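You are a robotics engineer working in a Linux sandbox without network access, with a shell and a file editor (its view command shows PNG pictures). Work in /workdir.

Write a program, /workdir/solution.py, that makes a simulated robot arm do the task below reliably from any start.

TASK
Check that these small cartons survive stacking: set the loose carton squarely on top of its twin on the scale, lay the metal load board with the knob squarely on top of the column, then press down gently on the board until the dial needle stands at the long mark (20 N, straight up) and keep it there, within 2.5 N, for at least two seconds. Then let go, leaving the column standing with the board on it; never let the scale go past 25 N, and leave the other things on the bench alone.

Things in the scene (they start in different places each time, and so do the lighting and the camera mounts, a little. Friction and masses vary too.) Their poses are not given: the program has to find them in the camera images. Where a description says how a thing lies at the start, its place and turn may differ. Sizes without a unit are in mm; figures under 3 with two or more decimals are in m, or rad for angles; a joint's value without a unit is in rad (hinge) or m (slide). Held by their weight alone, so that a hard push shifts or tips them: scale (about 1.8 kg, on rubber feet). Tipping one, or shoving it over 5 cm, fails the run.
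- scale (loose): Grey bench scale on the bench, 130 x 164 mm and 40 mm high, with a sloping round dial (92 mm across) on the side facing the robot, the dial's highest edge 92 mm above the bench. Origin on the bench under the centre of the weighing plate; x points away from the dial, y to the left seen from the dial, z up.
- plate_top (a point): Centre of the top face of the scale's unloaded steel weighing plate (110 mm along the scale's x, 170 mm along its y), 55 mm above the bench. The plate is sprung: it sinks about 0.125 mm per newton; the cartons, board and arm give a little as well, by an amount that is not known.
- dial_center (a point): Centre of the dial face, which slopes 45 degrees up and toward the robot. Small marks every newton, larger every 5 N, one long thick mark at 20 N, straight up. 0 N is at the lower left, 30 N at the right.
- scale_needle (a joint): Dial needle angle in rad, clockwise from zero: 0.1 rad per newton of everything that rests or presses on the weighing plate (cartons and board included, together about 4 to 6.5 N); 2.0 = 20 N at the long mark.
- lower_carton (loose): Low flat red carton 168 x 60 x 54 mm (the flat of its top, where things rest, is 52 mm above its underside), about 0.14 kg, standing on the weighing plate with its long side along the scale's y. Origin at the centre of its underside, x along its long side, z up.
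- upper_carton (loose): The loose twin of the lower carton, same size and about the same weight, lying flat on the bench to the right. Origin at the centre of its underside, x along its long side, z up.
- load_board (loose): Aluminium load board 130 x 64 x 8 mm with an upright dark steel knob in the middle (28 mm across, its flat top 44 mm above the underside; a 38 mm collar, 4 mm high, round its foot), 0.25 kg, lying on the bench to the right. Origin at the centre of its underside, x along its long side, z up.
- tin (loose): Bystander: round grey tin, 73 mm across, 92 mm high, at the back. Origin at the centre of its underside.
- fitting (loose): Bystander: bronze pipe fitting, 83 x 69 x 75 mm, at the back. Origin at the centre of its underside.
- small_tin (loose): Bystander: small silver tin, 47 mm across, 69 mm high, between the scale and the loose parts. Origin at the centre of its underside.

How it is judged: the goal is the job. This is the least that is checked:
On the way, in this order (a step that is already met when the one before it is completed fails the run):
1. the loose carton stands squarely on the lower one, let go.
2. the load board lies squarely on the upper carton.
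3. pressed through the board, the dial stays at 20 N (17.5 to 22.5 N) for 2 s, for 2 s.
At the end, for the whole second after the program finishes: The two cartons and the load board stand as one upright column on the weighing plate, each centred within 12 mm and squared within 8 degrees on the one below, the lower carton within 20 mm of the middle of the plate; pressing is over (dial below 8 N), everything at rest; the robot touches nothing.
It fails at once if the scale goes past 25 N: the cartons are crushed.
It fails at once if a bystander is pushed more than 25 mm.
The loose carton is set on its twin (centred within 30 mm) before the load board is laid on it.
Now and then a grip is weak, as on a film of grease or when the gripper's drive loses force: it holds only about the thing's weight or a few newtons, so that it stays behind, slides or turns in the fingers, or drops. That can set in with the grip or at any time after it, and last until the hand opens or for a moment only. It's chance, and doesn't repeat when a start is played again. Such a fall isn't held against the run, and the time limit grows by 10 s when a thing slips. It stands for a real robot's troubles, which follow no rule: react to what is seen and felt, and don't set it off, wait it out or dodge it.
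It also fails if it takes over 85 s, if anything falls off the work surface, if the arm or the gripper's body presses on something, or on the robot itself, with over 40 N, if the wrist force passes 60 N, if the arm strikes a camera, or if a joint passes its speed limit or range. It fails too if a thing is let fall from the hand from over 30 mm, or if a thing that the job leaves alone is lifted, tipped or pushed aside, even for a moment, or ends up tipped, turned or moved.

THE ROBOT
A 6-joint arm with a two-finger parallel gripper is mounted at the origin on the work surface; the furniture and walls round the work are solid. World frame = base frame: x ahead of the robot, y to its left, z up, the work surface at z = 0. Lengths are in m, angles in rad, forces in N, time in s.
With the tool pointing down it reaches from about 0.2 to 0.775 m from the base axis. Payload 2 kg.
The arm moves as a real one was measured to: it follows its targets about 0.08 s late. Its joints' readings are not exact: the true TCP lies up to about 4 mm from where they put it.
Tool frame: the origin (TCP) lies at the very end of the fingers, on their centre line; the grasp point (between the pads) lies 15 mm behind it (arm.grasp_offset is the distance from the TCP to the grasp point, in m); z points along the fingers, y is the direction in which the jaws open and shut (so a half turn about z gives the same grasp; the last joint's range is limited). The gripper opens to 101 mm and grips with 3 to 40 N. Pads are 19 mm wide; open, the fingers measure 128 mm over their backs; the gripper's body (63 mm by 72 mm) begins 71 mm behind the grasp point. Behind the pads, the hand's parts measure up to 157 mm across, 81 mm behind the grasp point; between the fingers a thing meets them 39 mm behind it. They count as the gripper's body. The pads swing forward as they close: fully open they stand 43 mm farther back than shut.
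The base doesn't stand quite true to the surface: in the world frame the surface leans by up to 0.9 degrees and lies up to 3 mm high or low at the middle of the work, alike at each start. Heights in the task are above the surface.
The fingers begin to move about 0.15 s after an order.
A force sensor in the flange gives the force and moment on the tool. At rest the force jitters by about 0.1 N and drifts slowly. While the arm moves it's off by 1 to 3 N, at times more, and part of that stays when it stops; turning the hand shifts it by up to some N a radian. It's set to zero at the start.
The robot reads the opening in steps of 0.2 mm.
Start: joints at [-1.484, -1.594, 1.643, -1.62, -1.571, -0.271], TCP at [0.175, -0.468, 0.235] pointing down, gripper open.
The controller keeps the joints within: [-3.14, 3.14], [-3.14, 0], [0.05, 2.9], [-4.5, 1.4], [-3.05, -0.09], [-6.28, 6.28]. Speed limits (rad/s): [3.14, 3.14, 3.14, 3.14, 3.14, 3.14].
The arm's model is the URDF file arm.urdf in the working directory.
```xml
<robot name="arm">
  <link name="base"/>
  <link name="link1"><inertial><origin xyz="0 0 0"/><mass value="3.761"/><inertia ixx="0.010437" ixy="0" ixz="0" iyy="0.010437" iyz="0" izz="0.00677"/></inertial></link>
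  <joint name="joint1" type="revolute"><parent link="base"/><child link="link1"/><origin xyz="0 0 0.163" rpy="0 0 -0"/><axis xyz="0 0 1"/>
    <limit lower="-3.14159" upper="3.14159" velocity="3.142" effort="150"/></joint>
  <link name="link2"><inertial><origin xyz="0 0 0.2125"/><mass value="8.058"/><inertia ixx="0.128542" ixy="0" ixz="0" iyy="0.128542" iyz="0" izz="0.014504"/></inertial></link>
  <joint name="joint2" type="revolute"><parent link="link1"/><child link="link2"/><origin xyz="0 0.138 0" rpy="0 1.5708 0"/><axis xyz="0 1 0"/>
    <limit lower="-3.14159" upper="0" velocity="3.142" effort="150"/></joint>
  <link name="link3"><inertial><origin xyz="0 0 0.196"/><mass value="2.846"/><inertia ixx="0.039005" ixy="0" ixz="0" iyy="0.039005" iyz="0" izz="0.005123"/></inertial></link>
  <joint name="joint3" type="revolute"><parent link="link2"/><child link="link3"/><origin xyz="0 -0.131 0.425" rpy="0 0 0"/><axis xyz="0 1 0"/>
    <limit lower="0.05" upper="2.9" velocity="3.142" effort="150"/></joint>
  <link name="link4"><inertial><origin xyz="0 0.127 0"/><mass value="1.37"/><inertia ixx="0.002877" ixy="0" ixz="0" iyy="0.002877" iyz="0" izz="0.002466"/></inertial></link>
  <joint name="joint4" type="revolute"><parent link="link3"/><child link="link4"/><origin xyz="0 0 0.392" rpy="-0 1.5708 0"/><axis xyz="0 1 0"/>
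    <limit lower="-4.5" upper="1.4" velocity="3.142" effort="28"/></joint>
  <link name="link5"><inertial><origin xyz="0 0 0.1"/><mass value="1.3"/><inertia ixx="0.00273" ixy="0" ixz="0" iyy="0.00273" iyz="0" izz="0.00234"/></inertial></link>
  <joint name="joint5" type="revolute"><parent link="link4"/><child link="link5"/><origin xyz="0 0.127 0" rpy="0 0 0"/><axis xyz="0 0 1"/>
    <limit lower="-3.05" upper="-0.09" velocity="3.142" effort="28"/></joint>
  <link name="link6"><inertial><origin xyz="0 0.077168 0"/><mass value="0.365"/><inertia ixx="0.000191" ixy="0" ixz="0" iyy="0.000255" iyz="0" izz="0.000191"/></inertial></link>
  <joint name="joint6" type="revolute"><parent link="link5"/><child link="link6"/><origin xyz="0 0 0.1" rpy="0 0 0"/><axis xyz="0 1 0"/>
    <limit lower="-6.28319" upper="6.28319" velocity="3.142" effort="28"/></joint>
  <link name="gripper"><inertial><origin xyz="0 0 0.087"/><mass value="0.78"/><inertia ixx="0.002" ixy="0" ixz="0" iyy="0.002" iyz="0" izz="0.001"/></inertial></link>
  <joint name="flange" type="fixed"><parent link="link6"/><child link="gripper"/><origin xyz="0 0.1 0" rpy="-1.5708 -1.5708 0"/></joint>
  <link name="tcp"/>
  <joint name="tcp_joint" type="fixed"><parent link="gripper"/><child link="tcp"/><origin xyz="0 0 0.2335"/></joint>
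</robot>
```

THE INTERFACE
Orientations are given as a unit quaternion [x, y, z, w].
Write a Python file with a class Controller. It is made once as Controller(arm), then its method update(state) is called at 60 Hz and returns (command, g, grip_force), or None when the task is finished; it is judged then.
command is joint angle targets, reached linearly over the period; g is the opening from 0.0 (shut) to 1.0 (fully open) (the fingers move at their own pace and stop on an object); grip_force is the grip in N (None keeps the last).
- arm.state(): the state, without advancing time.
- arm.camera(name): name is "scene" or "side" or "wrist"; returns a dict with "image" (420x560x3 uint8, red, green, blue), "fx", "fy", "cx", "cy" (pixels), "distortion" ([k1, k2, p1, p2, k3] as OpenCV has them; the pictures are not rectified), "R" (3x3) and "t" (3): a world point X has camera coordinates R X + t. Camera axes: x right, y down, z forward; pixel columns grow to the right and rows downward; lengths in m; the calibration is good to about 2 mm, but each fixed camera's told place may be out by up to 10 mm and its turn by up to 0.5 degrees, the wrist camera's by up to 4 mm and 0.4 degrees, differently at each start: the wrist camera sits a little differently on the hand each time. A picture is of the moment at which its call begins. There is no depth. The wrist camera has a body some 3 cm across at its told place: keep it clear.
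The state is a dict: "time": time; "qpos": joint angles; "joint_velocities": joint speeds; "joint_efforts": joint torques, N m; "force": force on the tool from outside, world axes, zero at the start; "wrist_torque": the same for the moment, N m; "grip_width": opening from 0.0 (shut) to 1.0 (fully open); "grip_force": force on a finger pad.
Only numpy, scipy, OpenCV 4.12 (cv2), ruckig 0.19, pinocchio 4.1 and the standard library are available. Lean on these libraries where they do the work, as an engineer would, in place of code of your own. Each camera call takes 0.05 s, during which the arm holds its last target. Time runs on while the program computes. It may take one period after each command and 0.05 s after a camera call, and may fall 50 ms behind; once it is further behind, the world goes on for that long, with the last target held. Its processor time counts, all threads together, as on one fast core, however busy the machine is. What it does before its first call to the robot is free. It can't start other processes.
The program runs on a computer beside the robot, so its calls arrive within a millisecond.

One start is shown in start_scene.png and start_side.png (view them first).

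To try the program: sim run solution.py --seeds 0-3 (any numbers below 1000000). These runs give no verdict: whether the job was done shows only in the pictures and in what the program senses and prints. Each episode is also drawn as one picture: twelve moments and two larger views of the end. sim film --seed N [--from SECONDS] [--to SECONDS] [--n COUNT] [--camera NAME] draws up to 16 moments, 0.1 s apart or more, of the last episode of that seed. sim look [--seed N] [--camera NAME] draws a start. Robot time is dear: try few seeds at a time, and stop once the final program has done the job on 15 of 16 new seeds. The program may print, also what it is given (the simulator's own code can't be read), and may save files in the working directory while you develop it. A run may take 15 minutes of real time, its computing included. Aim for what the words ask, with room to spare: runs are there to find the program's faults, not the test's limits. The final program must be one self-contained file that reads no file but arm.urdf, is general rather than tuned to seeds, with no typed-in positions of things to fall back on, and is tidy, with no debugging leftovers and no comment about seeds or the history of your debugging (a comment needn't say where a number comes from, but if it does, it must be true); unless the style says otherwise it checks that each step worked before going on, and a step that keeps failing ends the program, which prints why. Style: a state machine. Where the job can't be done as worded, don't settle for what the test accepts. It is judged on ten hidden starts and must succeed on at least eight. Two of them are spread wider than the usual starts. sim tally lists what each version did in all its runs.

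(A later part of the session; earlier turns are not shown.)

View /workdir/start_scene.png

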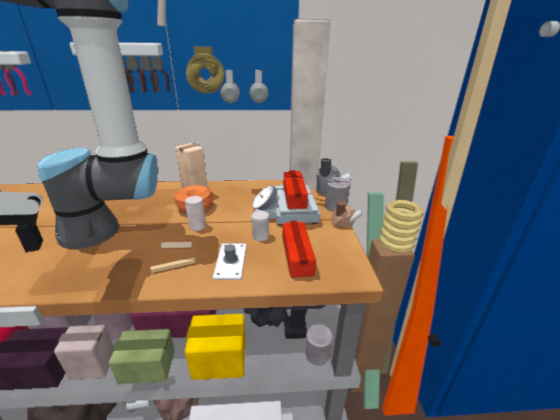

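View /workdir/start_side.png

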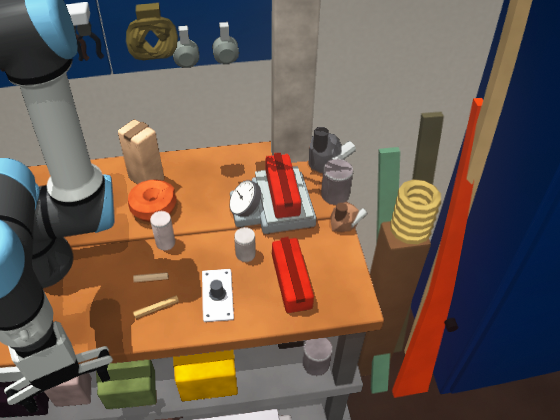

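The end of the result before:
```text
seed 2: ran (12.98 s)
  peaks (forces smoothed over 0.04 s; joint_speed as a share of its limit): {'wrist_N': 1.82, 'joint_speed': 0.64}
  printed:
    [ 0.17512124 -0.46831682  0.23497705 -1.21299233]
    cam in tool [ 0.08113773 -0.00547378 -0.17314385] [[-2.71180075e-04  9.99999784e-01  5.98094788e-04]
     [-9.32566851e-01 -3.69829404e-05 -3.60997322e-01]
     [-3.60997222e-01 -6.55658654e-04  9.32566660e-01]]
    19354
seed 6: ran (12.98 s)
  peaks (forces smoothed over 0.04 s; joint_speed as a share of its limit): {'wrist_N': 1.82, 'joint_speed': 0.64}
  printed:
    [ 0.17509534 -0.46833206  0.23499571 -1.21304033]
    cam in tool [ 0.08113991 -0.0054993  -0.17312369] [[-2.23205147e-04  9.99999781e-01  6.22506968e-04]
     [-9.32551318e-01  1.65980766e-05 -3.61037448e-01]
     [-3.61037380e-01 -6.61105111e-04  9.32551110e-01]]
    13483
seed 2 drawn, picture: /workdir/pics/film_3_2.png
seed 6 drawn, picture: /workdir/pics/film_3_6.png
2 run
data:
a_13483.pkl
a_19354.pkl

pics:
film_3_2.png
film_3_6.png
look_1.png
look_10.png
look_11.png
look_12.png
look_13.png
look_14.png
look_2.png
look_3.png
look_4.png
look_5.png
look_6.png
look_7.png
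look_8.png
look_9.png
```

```bash
cd /workdir; python -c "
import cv2,numpy as np,pickle
for n in (19354,13483):
  r,l=pickle.load(open(f'data/a_{n}.pkl','rb'))
  ims=[c['image'][...,::-1] for c in r[3:12]]
  cv2.imwrite(f'm{n}.png',np.vstack([np.hstack(ims[i:i+3]) for i in (0,3,6)]))
  print([ (c['p'].round(2),c['w']) for c in r], r[3]['fx'],r[3]['cx'],r[3]['distortion'])
for s in l[::15]: print(round(s['time'],2),s['force'].round(2),s['wrist_torque'].round(3),round(s['grip_width'],3),round(s['grip_force'],1))
"
```

View /workdir/m19354.png

View /workdir/m13483.png

View /workdir/pics/film_3_2.png

```text
[(array([ 0.18, -0.47,  0.23, -1.21]), 0.9994642857142857), (array([ 0.18, -0.47,  0.23, -1.21]), 0.9994642857142857), (array([ 0.18, -0.47,  0.23, -1.21]), 0.9994642857142857), (array([ 0.5 , -0.2 ,  0.28, -1.64]), 0.9994642857142857), (array([ 0.5 , -0.2 ,  0.28, -0.07]), 0.9994642857142857), (array([ 0.55,  0.03,  0.28, -0.07]), 0.9994642857142857), (array([ 0.55,  0.03,  0.28, -1.64]), 0.9994642857142857), (array([ 0.55,  0.03,  0.22, -2.58]), 0.9994642857142857), (array([ 0.55,  0.03,  0.22, -2.58]), 0.8003373015873015), (array([ 0.55,  0.03,  0.22, -2.58]), 0.5992956349206349), (array([ 0.55,  0.03,  0.22, -2.58]), 0.2795436507936508), (array([ 0.55,  0.03,  0.22, -2.58]), -0.0), (array([ 0.55,  0.03,  0.22, -2.58]), -0.0), (array([ 0.55,  0.03,  0.22, -2.58]), -0.0)] 378.88145508921843 275.7231000850659 [-0.01635948  0.          0.          0.          0.        ]
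[(array([ 0.18, -0.47,  0.23, -1.21]), 0.9994642857142857), (array([ 0.18, -0.47,  0.23, -1.21]), 0.9994642857142857), (array([ 0.18, -0.47,  0.23, -1.21]), 0.9994642857142857), (array([ 0.5 , -0.2 ,  0.28, -1.64]), 0.9994642857142857), (array([ 0.5 , -0.2 ,  0.28, -0.07]), 0.9994642857142857), (array([ 0.55,  0.03,  0.28, -0.07]), 0.9994642857142857), (array([ 0.55,  0.03,  0.28, -1.64]), 0.9994642857142857), (array([ 0.55,  0.03,  0.22, -2.58]), 0.9994642857142857), (array([ 0.55,  0.03,  0.22, -2.58]), 0.8003373015873015), (array([ 0.55,  0.03,  0.22, -2.58]), 0.5992956349206349), (array([ 0.55,  0.03,  0.22, -2.58]), 0.2795436507936508), (array([ 0.55,  0.03,  0.22, -2.58]), -0.0), (array([ 0.55,  0.03,  0.22, -2.58]), -0.0), (array([ 0.55,  0.03,  0.22, -2.58]), -0.0)] 378.88145508921843 275.7231000850659 [-0.01635948  0.          0.          0.          0.        ]
0.0 [0. 0. 0.] [ 0.001 -0.004  0.003] 0.999 0.0
0.4 [-1.45 -1.16 -0.44] [-0.163  0.201 -0.005] 0.999 0.0
0.65 [-1.   -1.29 -1.13] [-0.166  0.191  0.014] 0.999 0.0
0.9 [ 1.74 -0.81 -0.36] [-0.007 -0.056  0.027] 0.999 0.0
1.15 [5.16 0.16 1.09] [ 0.136 -0.235  0.003] 0.999 0.0
1.4 [ 1.37 -1.    0.34] [ 0.021 -0.082  0.008] 0.999 0.0
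1.65 [ 0.89 -1.25  0.23] [-0.04  -0.016  0.01 ] 0.999 0.0
1.95 [ 0.89 -1.17 -0.49] [-0.044 -0.035  0.006] 0.999 0.0
2.2 [-0.13 -0.6  -1.07] [-0.027  0.005  0.022] 0.999 0.0
2.45 [-1.91  0.09  0.15] [0.01  0.04  0.006] 0.999 0.0
2.7 [-3.47  0.71  0.18] [-0.01   0.117 -0.033] 0.999 0.0
2.95 [-5.55 -0.79 -0.94] [-0.02   0.139 -0.09 ] 0.999 0.0
3.2 [-4.99 -0.69  0.35] [-0.037  0.159 -0.11 ] 0.999 0.0
3.45 [-5.07 -1.37 -0.16] [-0.041  0.147 -0.107] 0.999 0.0
3.75 [-5.58 -2.32 -0.15] [-0.145  0.185 -0.113] 0.999 0.0
4.0 [-5.77 -2.24  0.48] [-0.256  0.214 -0.11 ] 0.999 0.0
4.25 [-4.24 -0.06 -0.09] [ 0.034  0.147 -0.122] 0.999 0.0
4.5 [-4.84 -0.78  0.16] [ 0.163  0.112 -0.095] 0.999 0.0
4.75 [-5.6  -1.47 -0.07] [-0.036  0.157 -0.119] 0.999 0.0
5.05 [-5.71 -1.21 -0.17] [-0.043  0.167 -0.113] 0.999 0.0
5.3 [-5.42 -0.9  -0.27] [-0.05   0.177 -0.116] 0.999 0.0
5.55 [-3.84 -1.18  1.68] [-0.039  0.133 -0.046] 0.999 0.0
5.8 [-3.32 -0.06  0.51] [-0.005  0.083 -0.013] 0.999 0.0
6.05 [-0.46 -0.46  0.8 ] [-0.017  0.021  0.005] 0.999 0.0
6.3 [ 0.9  -1.02  0.15] [-0.034 -0.03   0.001] 0.999 0.0
6.55 [ 0.64 -1.8  -0.1 ] [-0.055 -0.028  0.028] 0.999 0.0
6.8 [ 0.92 -1.56 -0.36] [-0.056 -0.032  0.021] 0.999 0.0
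7.1 [ 0.76 -1.31  0.79] [-0.047 -0.018  0.024] 0.999 0.0
7.35 [ 1.42 -1.82  1.76] [-0.056 -0.038  0.   ] 0.999 0.0
7.6 [ 1.89 -4.16 -0.1 ] [-0.085 -0.065 -0.061] 0.999 0.0
7.85 [ 2.34 -4.72  0.83] [-0.124 -0.068 -0.1  ] 0.999 0.0
8.1 [ 2.14 -5.27  0.65] [-0.132 -0.073 -0.099] 0.999 0.0
8.4 [ 2.41 -5.22  0.71] [-0.142 -0.063 -0.102] 0.999 0.0
8.65 [ 2.31 -5.    0.64] [-0.134 -0.062 -0.102] 0.925 0.0
8.9 [ 2.21 -5.29  0.68] [-0.137 -0.068 -0.103] 0.8 0.0
9.2 [ 2.13 -5.11  0.54] [-0.139 -0.058 -0.101] 0.8 0.0
9.45 [ 2.43 -5.17  0.13] [-0.14  -0.084 -0.104] 0.666 0.0
9.7 [ 2.5  -5.33  0.56] [-0.135 -0.067 -0.109] 0.599 0.0
10.0 [ 2.35 -5.27  0.58] [-0.135 -0.073 -0.108] 0.599 0.0
10.25 [ 2.28 -5.3   0.48] [-0.14  -0.083 -0.102] 0.467 0.0
10.5 [ 2.39 -5.32  0.82] [-0.135 -0.075 -0.1  ] 0.28 0.0
10.8 [ 2.14 -5.24  0.79] [-0.139 -0.073 -0.095] 0.28 0.0
11.05 [ 2.18 -5.32  0.81] [-0.136 -0.073 -0.102] 0.146 0.0
11.3 [ 2.16 -5.28  0.72] [-0.137 -0.07  -0.1  ] -0.0 0.0
```

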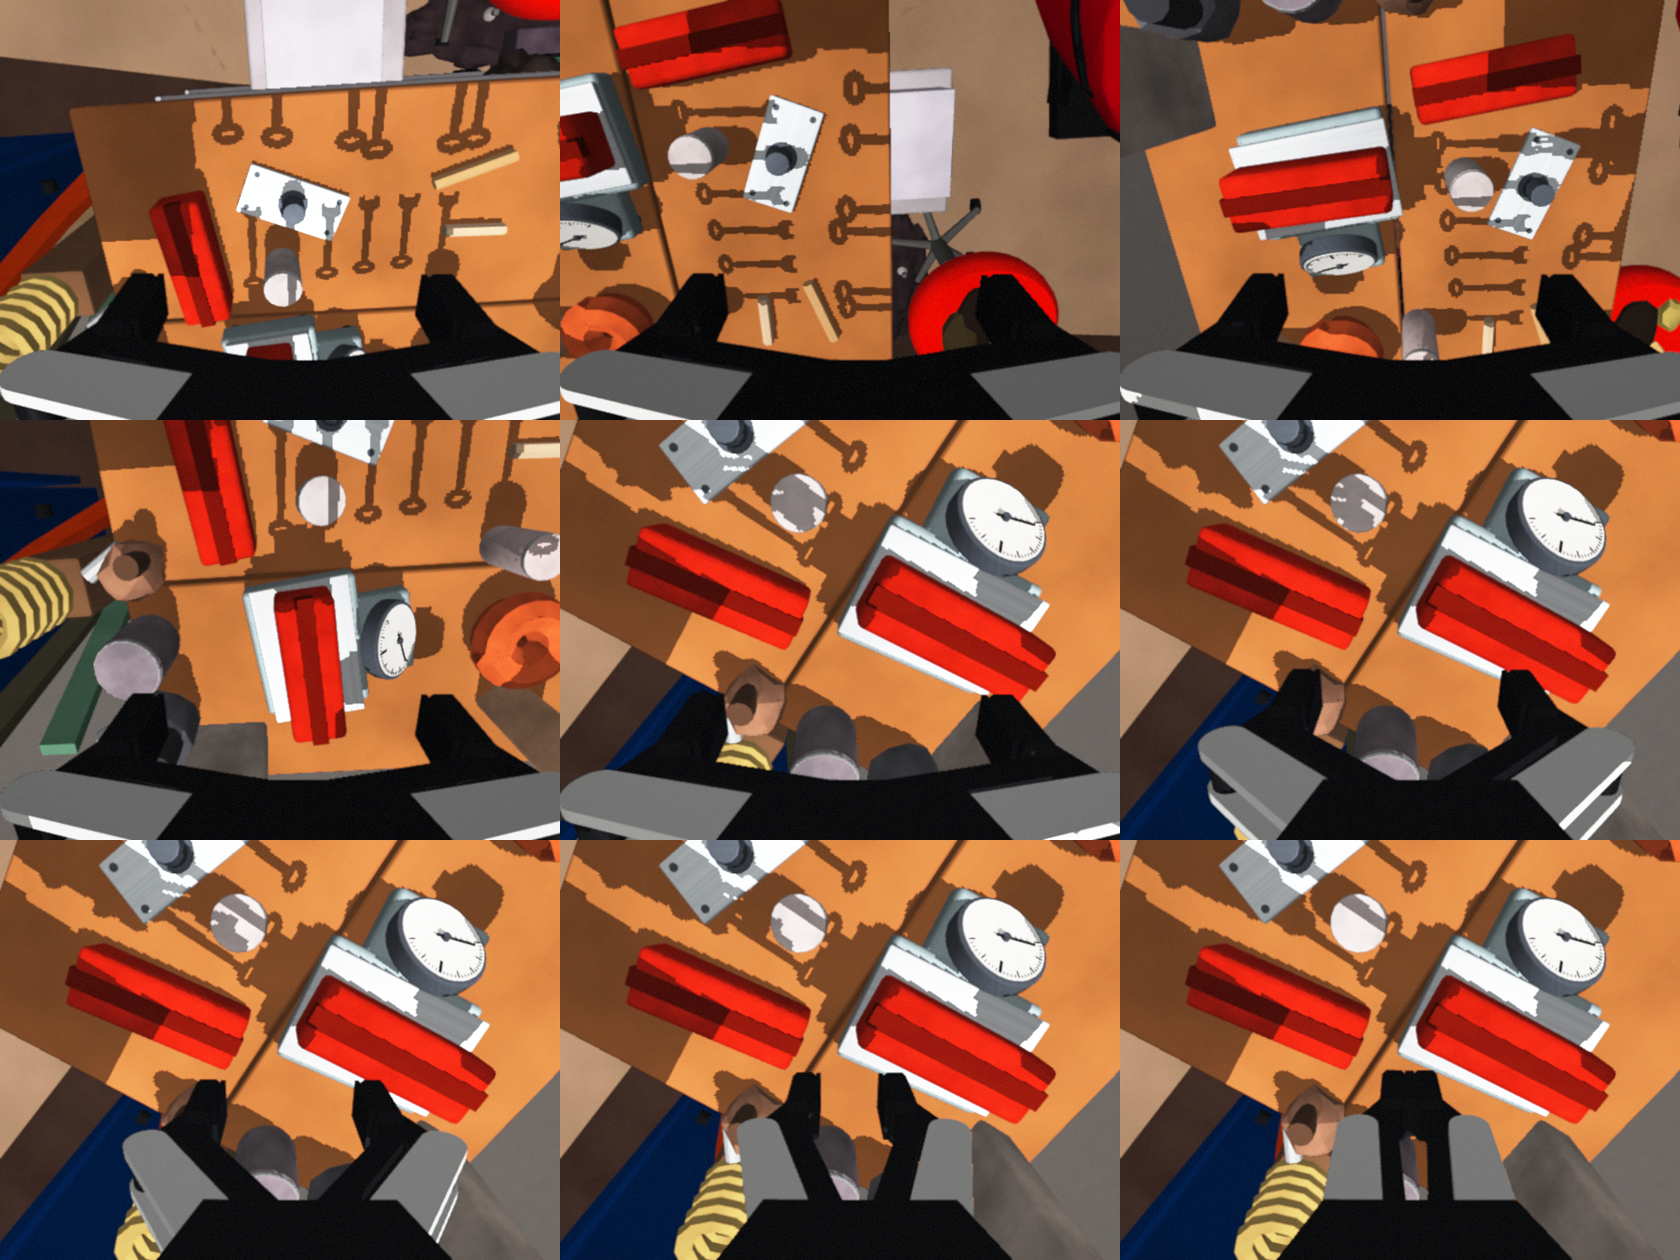

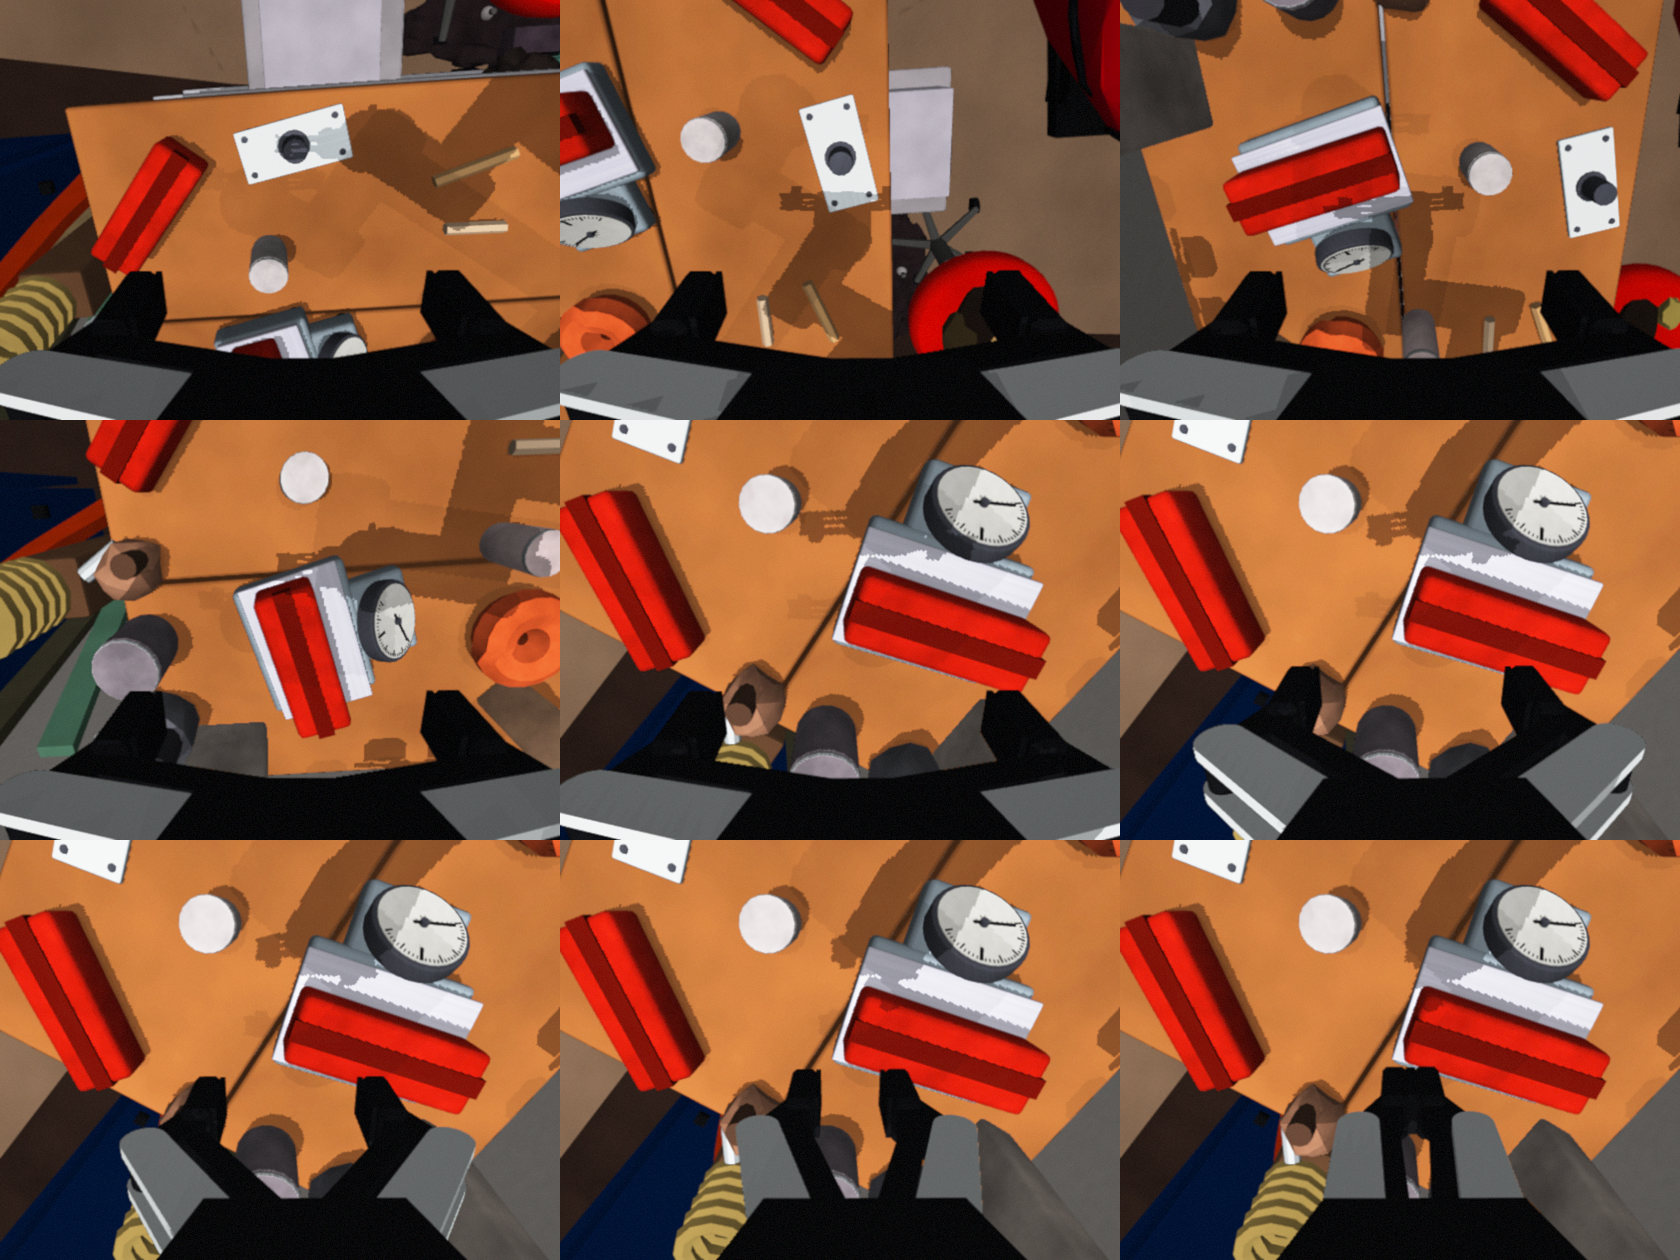

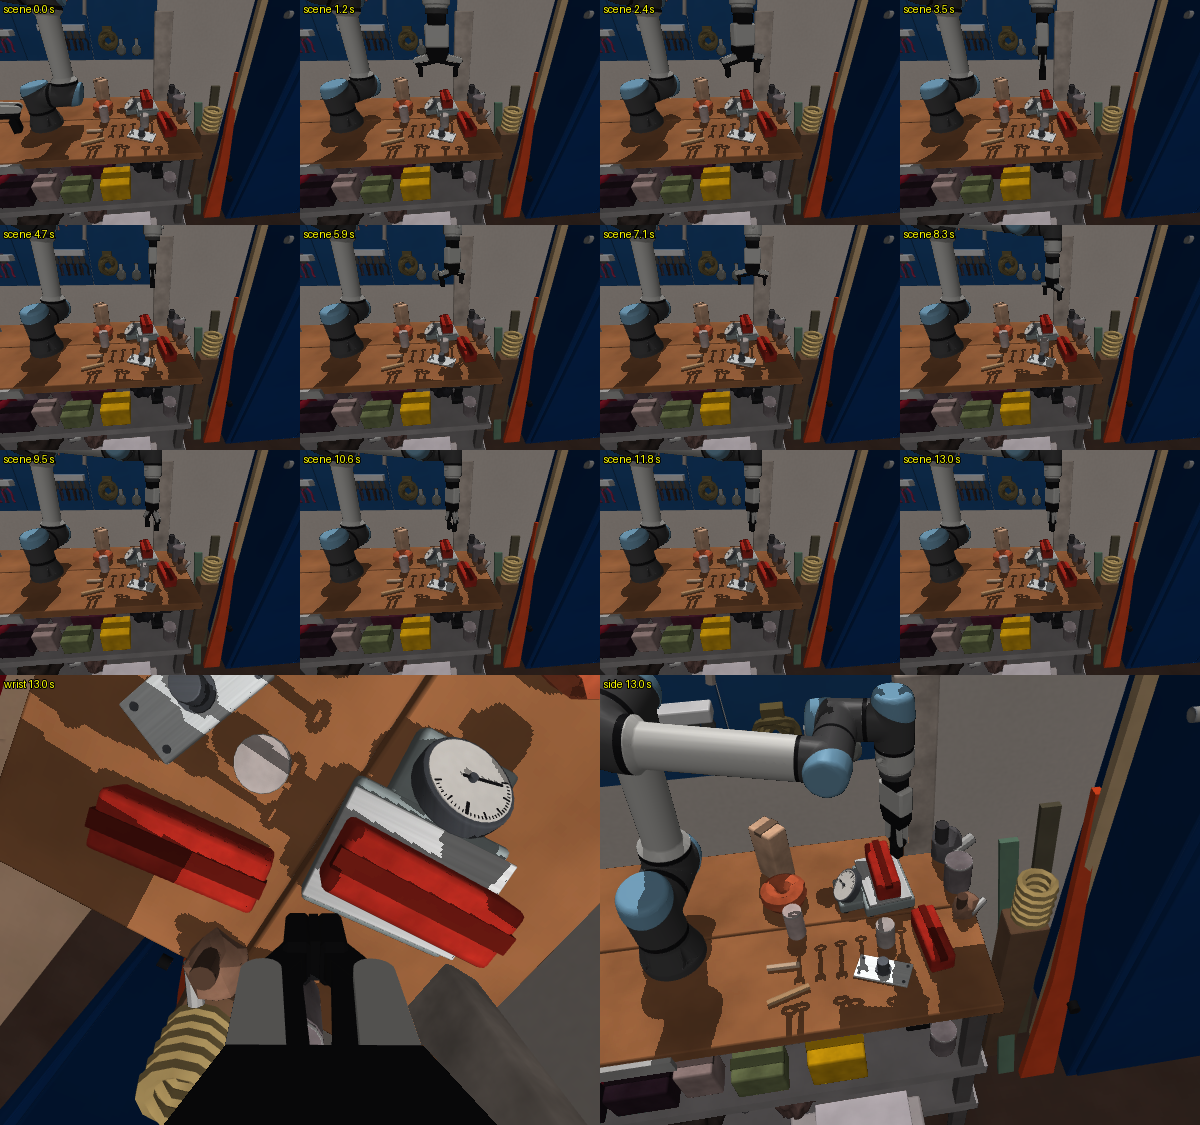

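```bash
cd /workdir; python -c "
import cv2,numpy as np,pickle
r,l=pickle.load(open(f'data/a_13483.pkl','rb'))
r2,l=pickle.load(open(f'data/a_19354.pkl','rb'))
def z(c,x,y,w=140): return cv2.resize(c['image'][y:y+w,x:x+w,::-1],(560,560),interpolation=cv2.INTER_CUBIC)
cv2.imwrite('m.png',np.vstack([np.hstack([z(r[7],350,25),z(r[6],320,140),z(r[6],220,140,190)]),np.hstack([z(r[7],270,100,230),z(r2[3],225,135),z(r2[0],240,160)])]))
def col(c):
  im=c['image'].astype(np.float32)+3
  g=im[...,1]/im[...,0]; b=im[...,2]/im[...,0]
  return np.hstack([cv2.applyColorMap((np.clip(g,0,1.2)/1.2*255).astype('u1'),cv2.COLORMAP_TURBO),cv2.applyColorMap((np.clip(b,0,1.2)/1.2*255).astype('u1'),cv2.COLORMAP_TURBO),cv2.applyColorMap((np.clip(g-b+.1,0,.5)/.5*255).astype('u1'),cv2.COLORMAP_TURBO)])
cv2.imwrite('m2.png',np.vstack([col(r2[1]),col(r2[5]),col(r[0])]))
for c,p in [(r2[5],[(330,85),(420,55),(420,75),(200,170),(200,60),(480,30),(220,335),(400,210),(430,150),(415,195),(350,190)]),(r2[1],[(150,200),(290,280),(310,250),(280,180),(200,300)])]:
  print([(q,c['image'][q[1],q[0]].tolist()) for q in p])
"
```

View /workdir/m.png

View /workdir/m2.png

```text
[((330, 85), [128, 20, 12]), ((420, 55), [118, 20, 12]), ((420, 75), [56, 3, 0]), ((200, 170), [224, 29, 17]), ((200, 60), [195, 114, 60]), ((480, 30), [89, 53, 28]), ((220, 335), [245, 113, 58]), ((400, 210), [239, 242, 244]), ((430, 150), [126, 131, 132]), ((415, 195), [90, 96, 109]), ((350, 190), [227, 216, 215])]
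[((150, 200), [252, 133, 65]), ((290, 280), [116, 85, 62]), ((310, 250), [244, 46, 26]), ((280, 180), [252, 253, 253]), ((200, 300), [226, 144, 75])]
```

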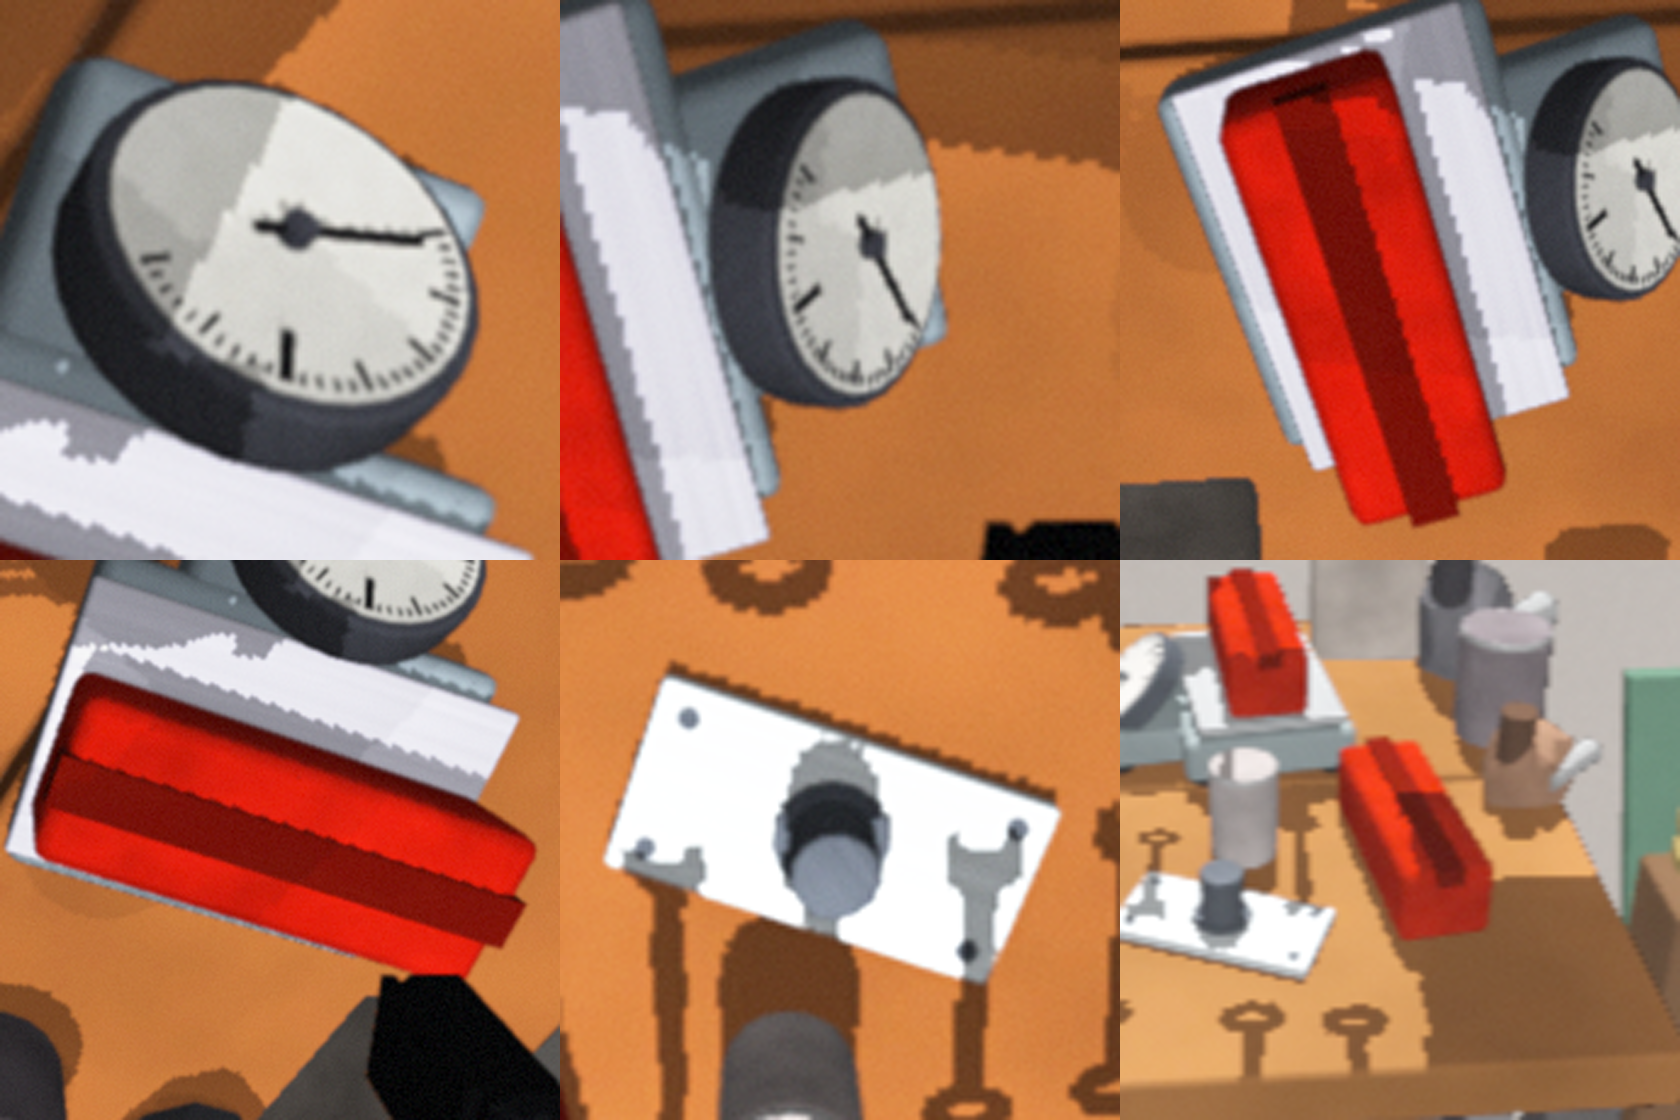

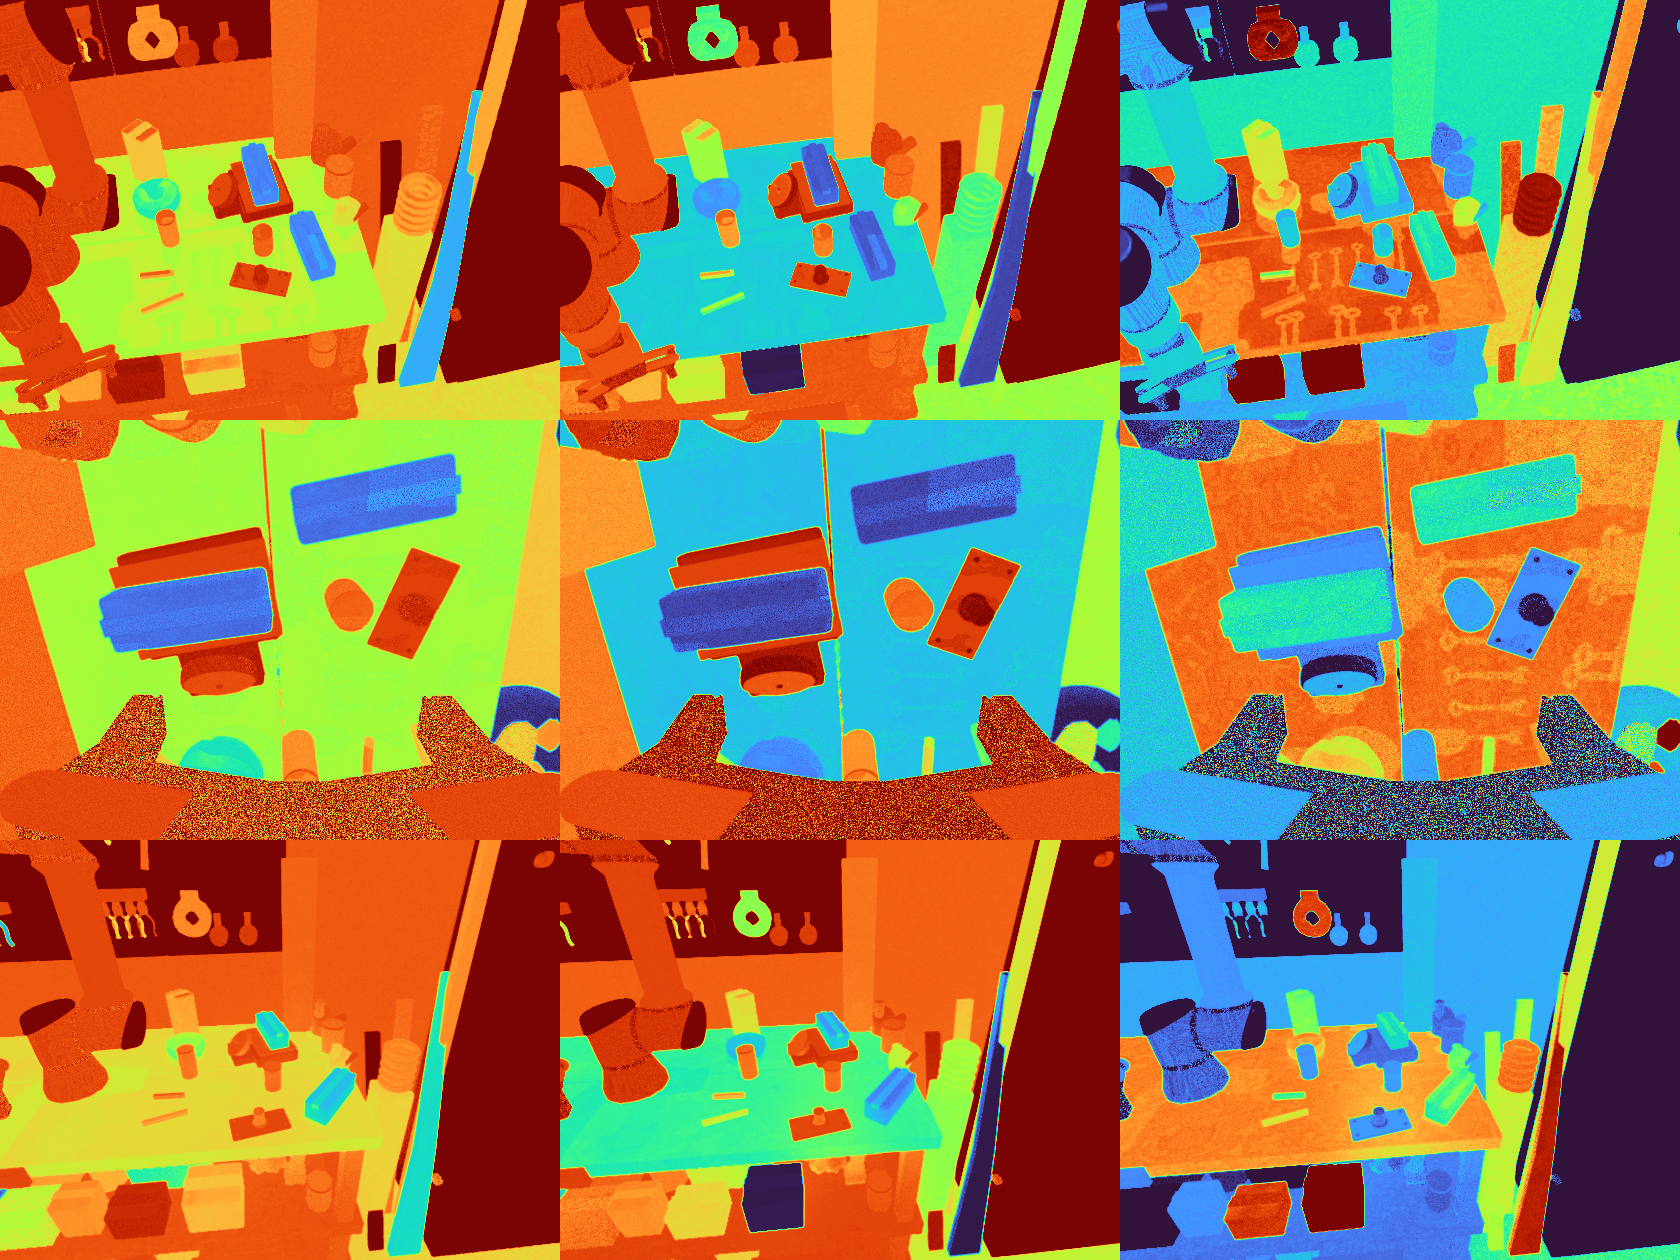

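```bash
cd /workdir; cat > dev/vis0.py <<'E'
import itertools, cv2, numpy as np, pickle
from scipy.optimize import least_squares
from scipy.spatial.transform import Rotation
exec(open('dev/p1.py').read().split('class Controller')[0])
def rbox(L,W,H,r):
    d=np.array([v for v in itertools.product((0,.414,1),repeat=3) if max(v)==1]); d/=np.linalg.norm(d,axis=1)[:,None]
    c=np.array([L,W,H])/2-r+r*d
    return np.vstack([c*s for s in itertools.product((-1,1),repeat=3)])+[0,0,H/2]
class V:
    def __init__(s,c):
        s.K=np.array([[c['fx'],0,c['cx']],[0,c['fy'],c['cy']],[0,0,1]]); s.im=cv2.undistort(c['image'],s.K,c['distortion']).astype('f4'); s.R=c['R']; s.t=c['t']; s.c=c
        r,g,b=cv2.split(cv2.GaussianBlur(s.im,(0,0),.8)); 
        s.red=((r-g>.45*r+4)&(g-b<.2*(r-b))).astype('f4'); s.grey=(r-b<.3*r).astype('f4')
    def proj(s,P,m=np.zeros(6)):
        X=P@s.R.T+s.t; X=Rotation.from_rotvec(m[3:]).apply(X)+m[:3]
        u=X@s.K.T; return u[...,:2]/u[...,2:]
    def back(s,u,z):
        o=-s.R.T@s.t; d=s.R.T@np.linalg.solve(s.K,[*u,1]); return o+d*(z-o[2])/d[2]
def samp(im,p): return cv2.remap(im,p[...,0].astype('f4'),p[...,1].astype('f4'),cv2.INTER_LINEAR)
def tf(x,P): return Rotation.from_euler('ZYX',[x[3],0,0]).apply(P)+x[:3]
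def edges(v,mask,P,x,m,rng):
    uv=v.proj(tf(x,P),m); h=cv2.convexHull(uv.astype('f4'),returnPoints=False)[:,0]; a,b=h,np.roll(h,-1)
    e=uv[b]-uv[a]; l=np.linalg.norm(e,axis=1); cs=np.r_[0,np.cumsum(l)]; s=np.linspace(0,cs[-1],160,endpoint=False); k=np.searchsorted(cs,s,'right')-1; f=((s-cs[k])/l[k])[:,None]
    n=np.c_[e[k,1],-e[k,0]]/l[k,None]; B=P[a[k]]*(1-f)+P[b[k]]*f; p=v.proj(tf(x,B),m)
    o=np.arange(-rng-3,rng+4); pr=samp(mask,p[:,None]+o[None,:,None]*n[:,None])
    st=pr[:,:-6]+pr[:,1:-5]+pr[:,2:-4]-pr[:,4:-2]-pr[:,5:-1]-pr[:,6:]; j=st.argmax(1); ok=st.max(1)>2.4; q=p+(j-rng)[:,None]*n
    o=np.linspace(-3,3,13); c=samp(v.im,q[:,None]+o[None,:,None]*n[:,None]); d=c[:,0]-c[:,-1]; al=np.clip(np.einsum('ijk,ik->ij',c-c[:,-1:],d)/((d*d).sum(1)[:,None]+1),0,1)
    q=q+(np.trapezoid(al,o,axis=1)-3)[:,None]*n
    ok&=(q[:,1]<265)|((abs(q[:,0]-280)<95)&(q[:,1]<345)); ok&=(q>5).all(1)&(q[:,0]<555)
    if mask is v.red: ok&=~((abs(B[:,1])<.014)&(B[:,2]>.025))
    return a[k][ok],b[k][ok],f[ok],n[ok],q[ok]
if __name__=='__main__':
  np.set_printoptions(precision=4,suppress=True)
  out=[]
  for name,ini in ((19354,[((185,190),.085,2,(100,200),(270,175)),((375,80),.03,2,(295,90),(455,65)),((415,185),0,2,(390,225),(435,140))]),(13483,[((190,180),.085,2,(110,200),(275,165)),((450,40),.03,2,(400,0),(505,80)),((470,183),0,2,(475,235),(467,133))])):
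    r,_=pickle.load(open(f'data/a_{name}.pkl','rb')); vs=[V(c) for c in r[3:8]]
    xs=[]
    for (u,z,i,a,b),z0 in zip(ini,(.055,0,0)):
        p=vs[i].back(u,z); d=vs[i].back(a,z)-vs[i].back(b,z); xs.append([p[0],p[1],z0,np.arctan2(d[1],d[0])])
    X=np.r_[np.ravel(xs),np.zeros(6),.166,.06,.052,.005]
    def shp(X,o): return rbox(*X[18:]) if o<2 else rbox(.13,.064,.008,1e-4)
    for rng in (20,15,8,4,3,3):
        E=[(v,o,edges(v,v.red if o<2 else v.grey,shp(X,o),X[4*o:4*o+4],X[12:18],rng)) for v in vs for o in range(3)]
        def res(X):
            R=[X[12:15]/.003,X[15:18]/.005,(X[18:]-[.166,.06,.052,.005])/(.002 if rng<5 else 1e-5)]
            S=[shp(X,o) for o in range(3)]
            for v,o,(a,b,f,n,q) in E:
                if len(a)>10: R.append(((v.proj(tf(X[4*o:4*o+4],S[o][a]*(1-f)+S[o][b]*f),X[12:18])-q)*n).sum(1))
            return np.concatenate(R)
        s=least_squares(res,X,loss='cauchy',f_scale=rng/4,x_scale=.01); X=s.x
    print(X[:12].reshape(3,4),X[12:18],X[18:],np.median(abs(s.fun)),sep='\n')
    # dial
    x=X[:4]; yaw=x[3]-np.pi/2; yaw=(yaw+np.pi/2)%np.pi-np.pi/2
    ex=np.array([np.cos(yaw),np.sin(yaw),0]); ey=np.array([-ex[1],ex[0],0]); up=(ex+[0,0,1])/2**.5
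    for v in vs[3:]:
        g=np.arange(-280,280)*.00025; c=x[:3]-.1*ex+[0,0,.005]
        P=c-g[None,:,None]*ey-g[:,None,None]*up
        out.append(samp(v.im,v.proj(P.reshape(-1,3),X[12:18]).reshape(560,560,2))[...,::-1])
    pickle.dump(X,open(f'data/X{name}.pkl','wb'))
  cv2.imwrite('m.png',np.vstack([np.hstack(out[:2]),np.hstack(out[2:])]))
E
python dev/vis0.py
```

View /workdir/m.png

```text
[[ 0.5248  0.1268  0.0531  1.6575]
 [ 0.6181 -0.0667 -0.0007  1.7083]
 [ 0.4907 -0.1269 -0.0021  2.7498]]
[ 0.0008  0.0031  0.0004  0.0021 -0.0001  0.0097]
[0.1638 0.0592 0.0514 0.0064]
0.22210247413791306
[[ 0.5322  0.1196  0.0555  1.8163]
 [ 0.6614 -0.1388  0.0015  0.8867]
 [ 0.4856 -0.1982  0.0005 -2.9386]]
[ 0.0029 -0.0017 -0.0004 -0.0045 -0.0062  0.003 ]
[0.1637 0.0591 0.0519 0.006 ]
0.19166609844722649
[ WARN:0@4.953] global loadsave.cpp:1063 imwrite_ Unsupported depth image for selected encoder is fallbacked to CV_8U.
```

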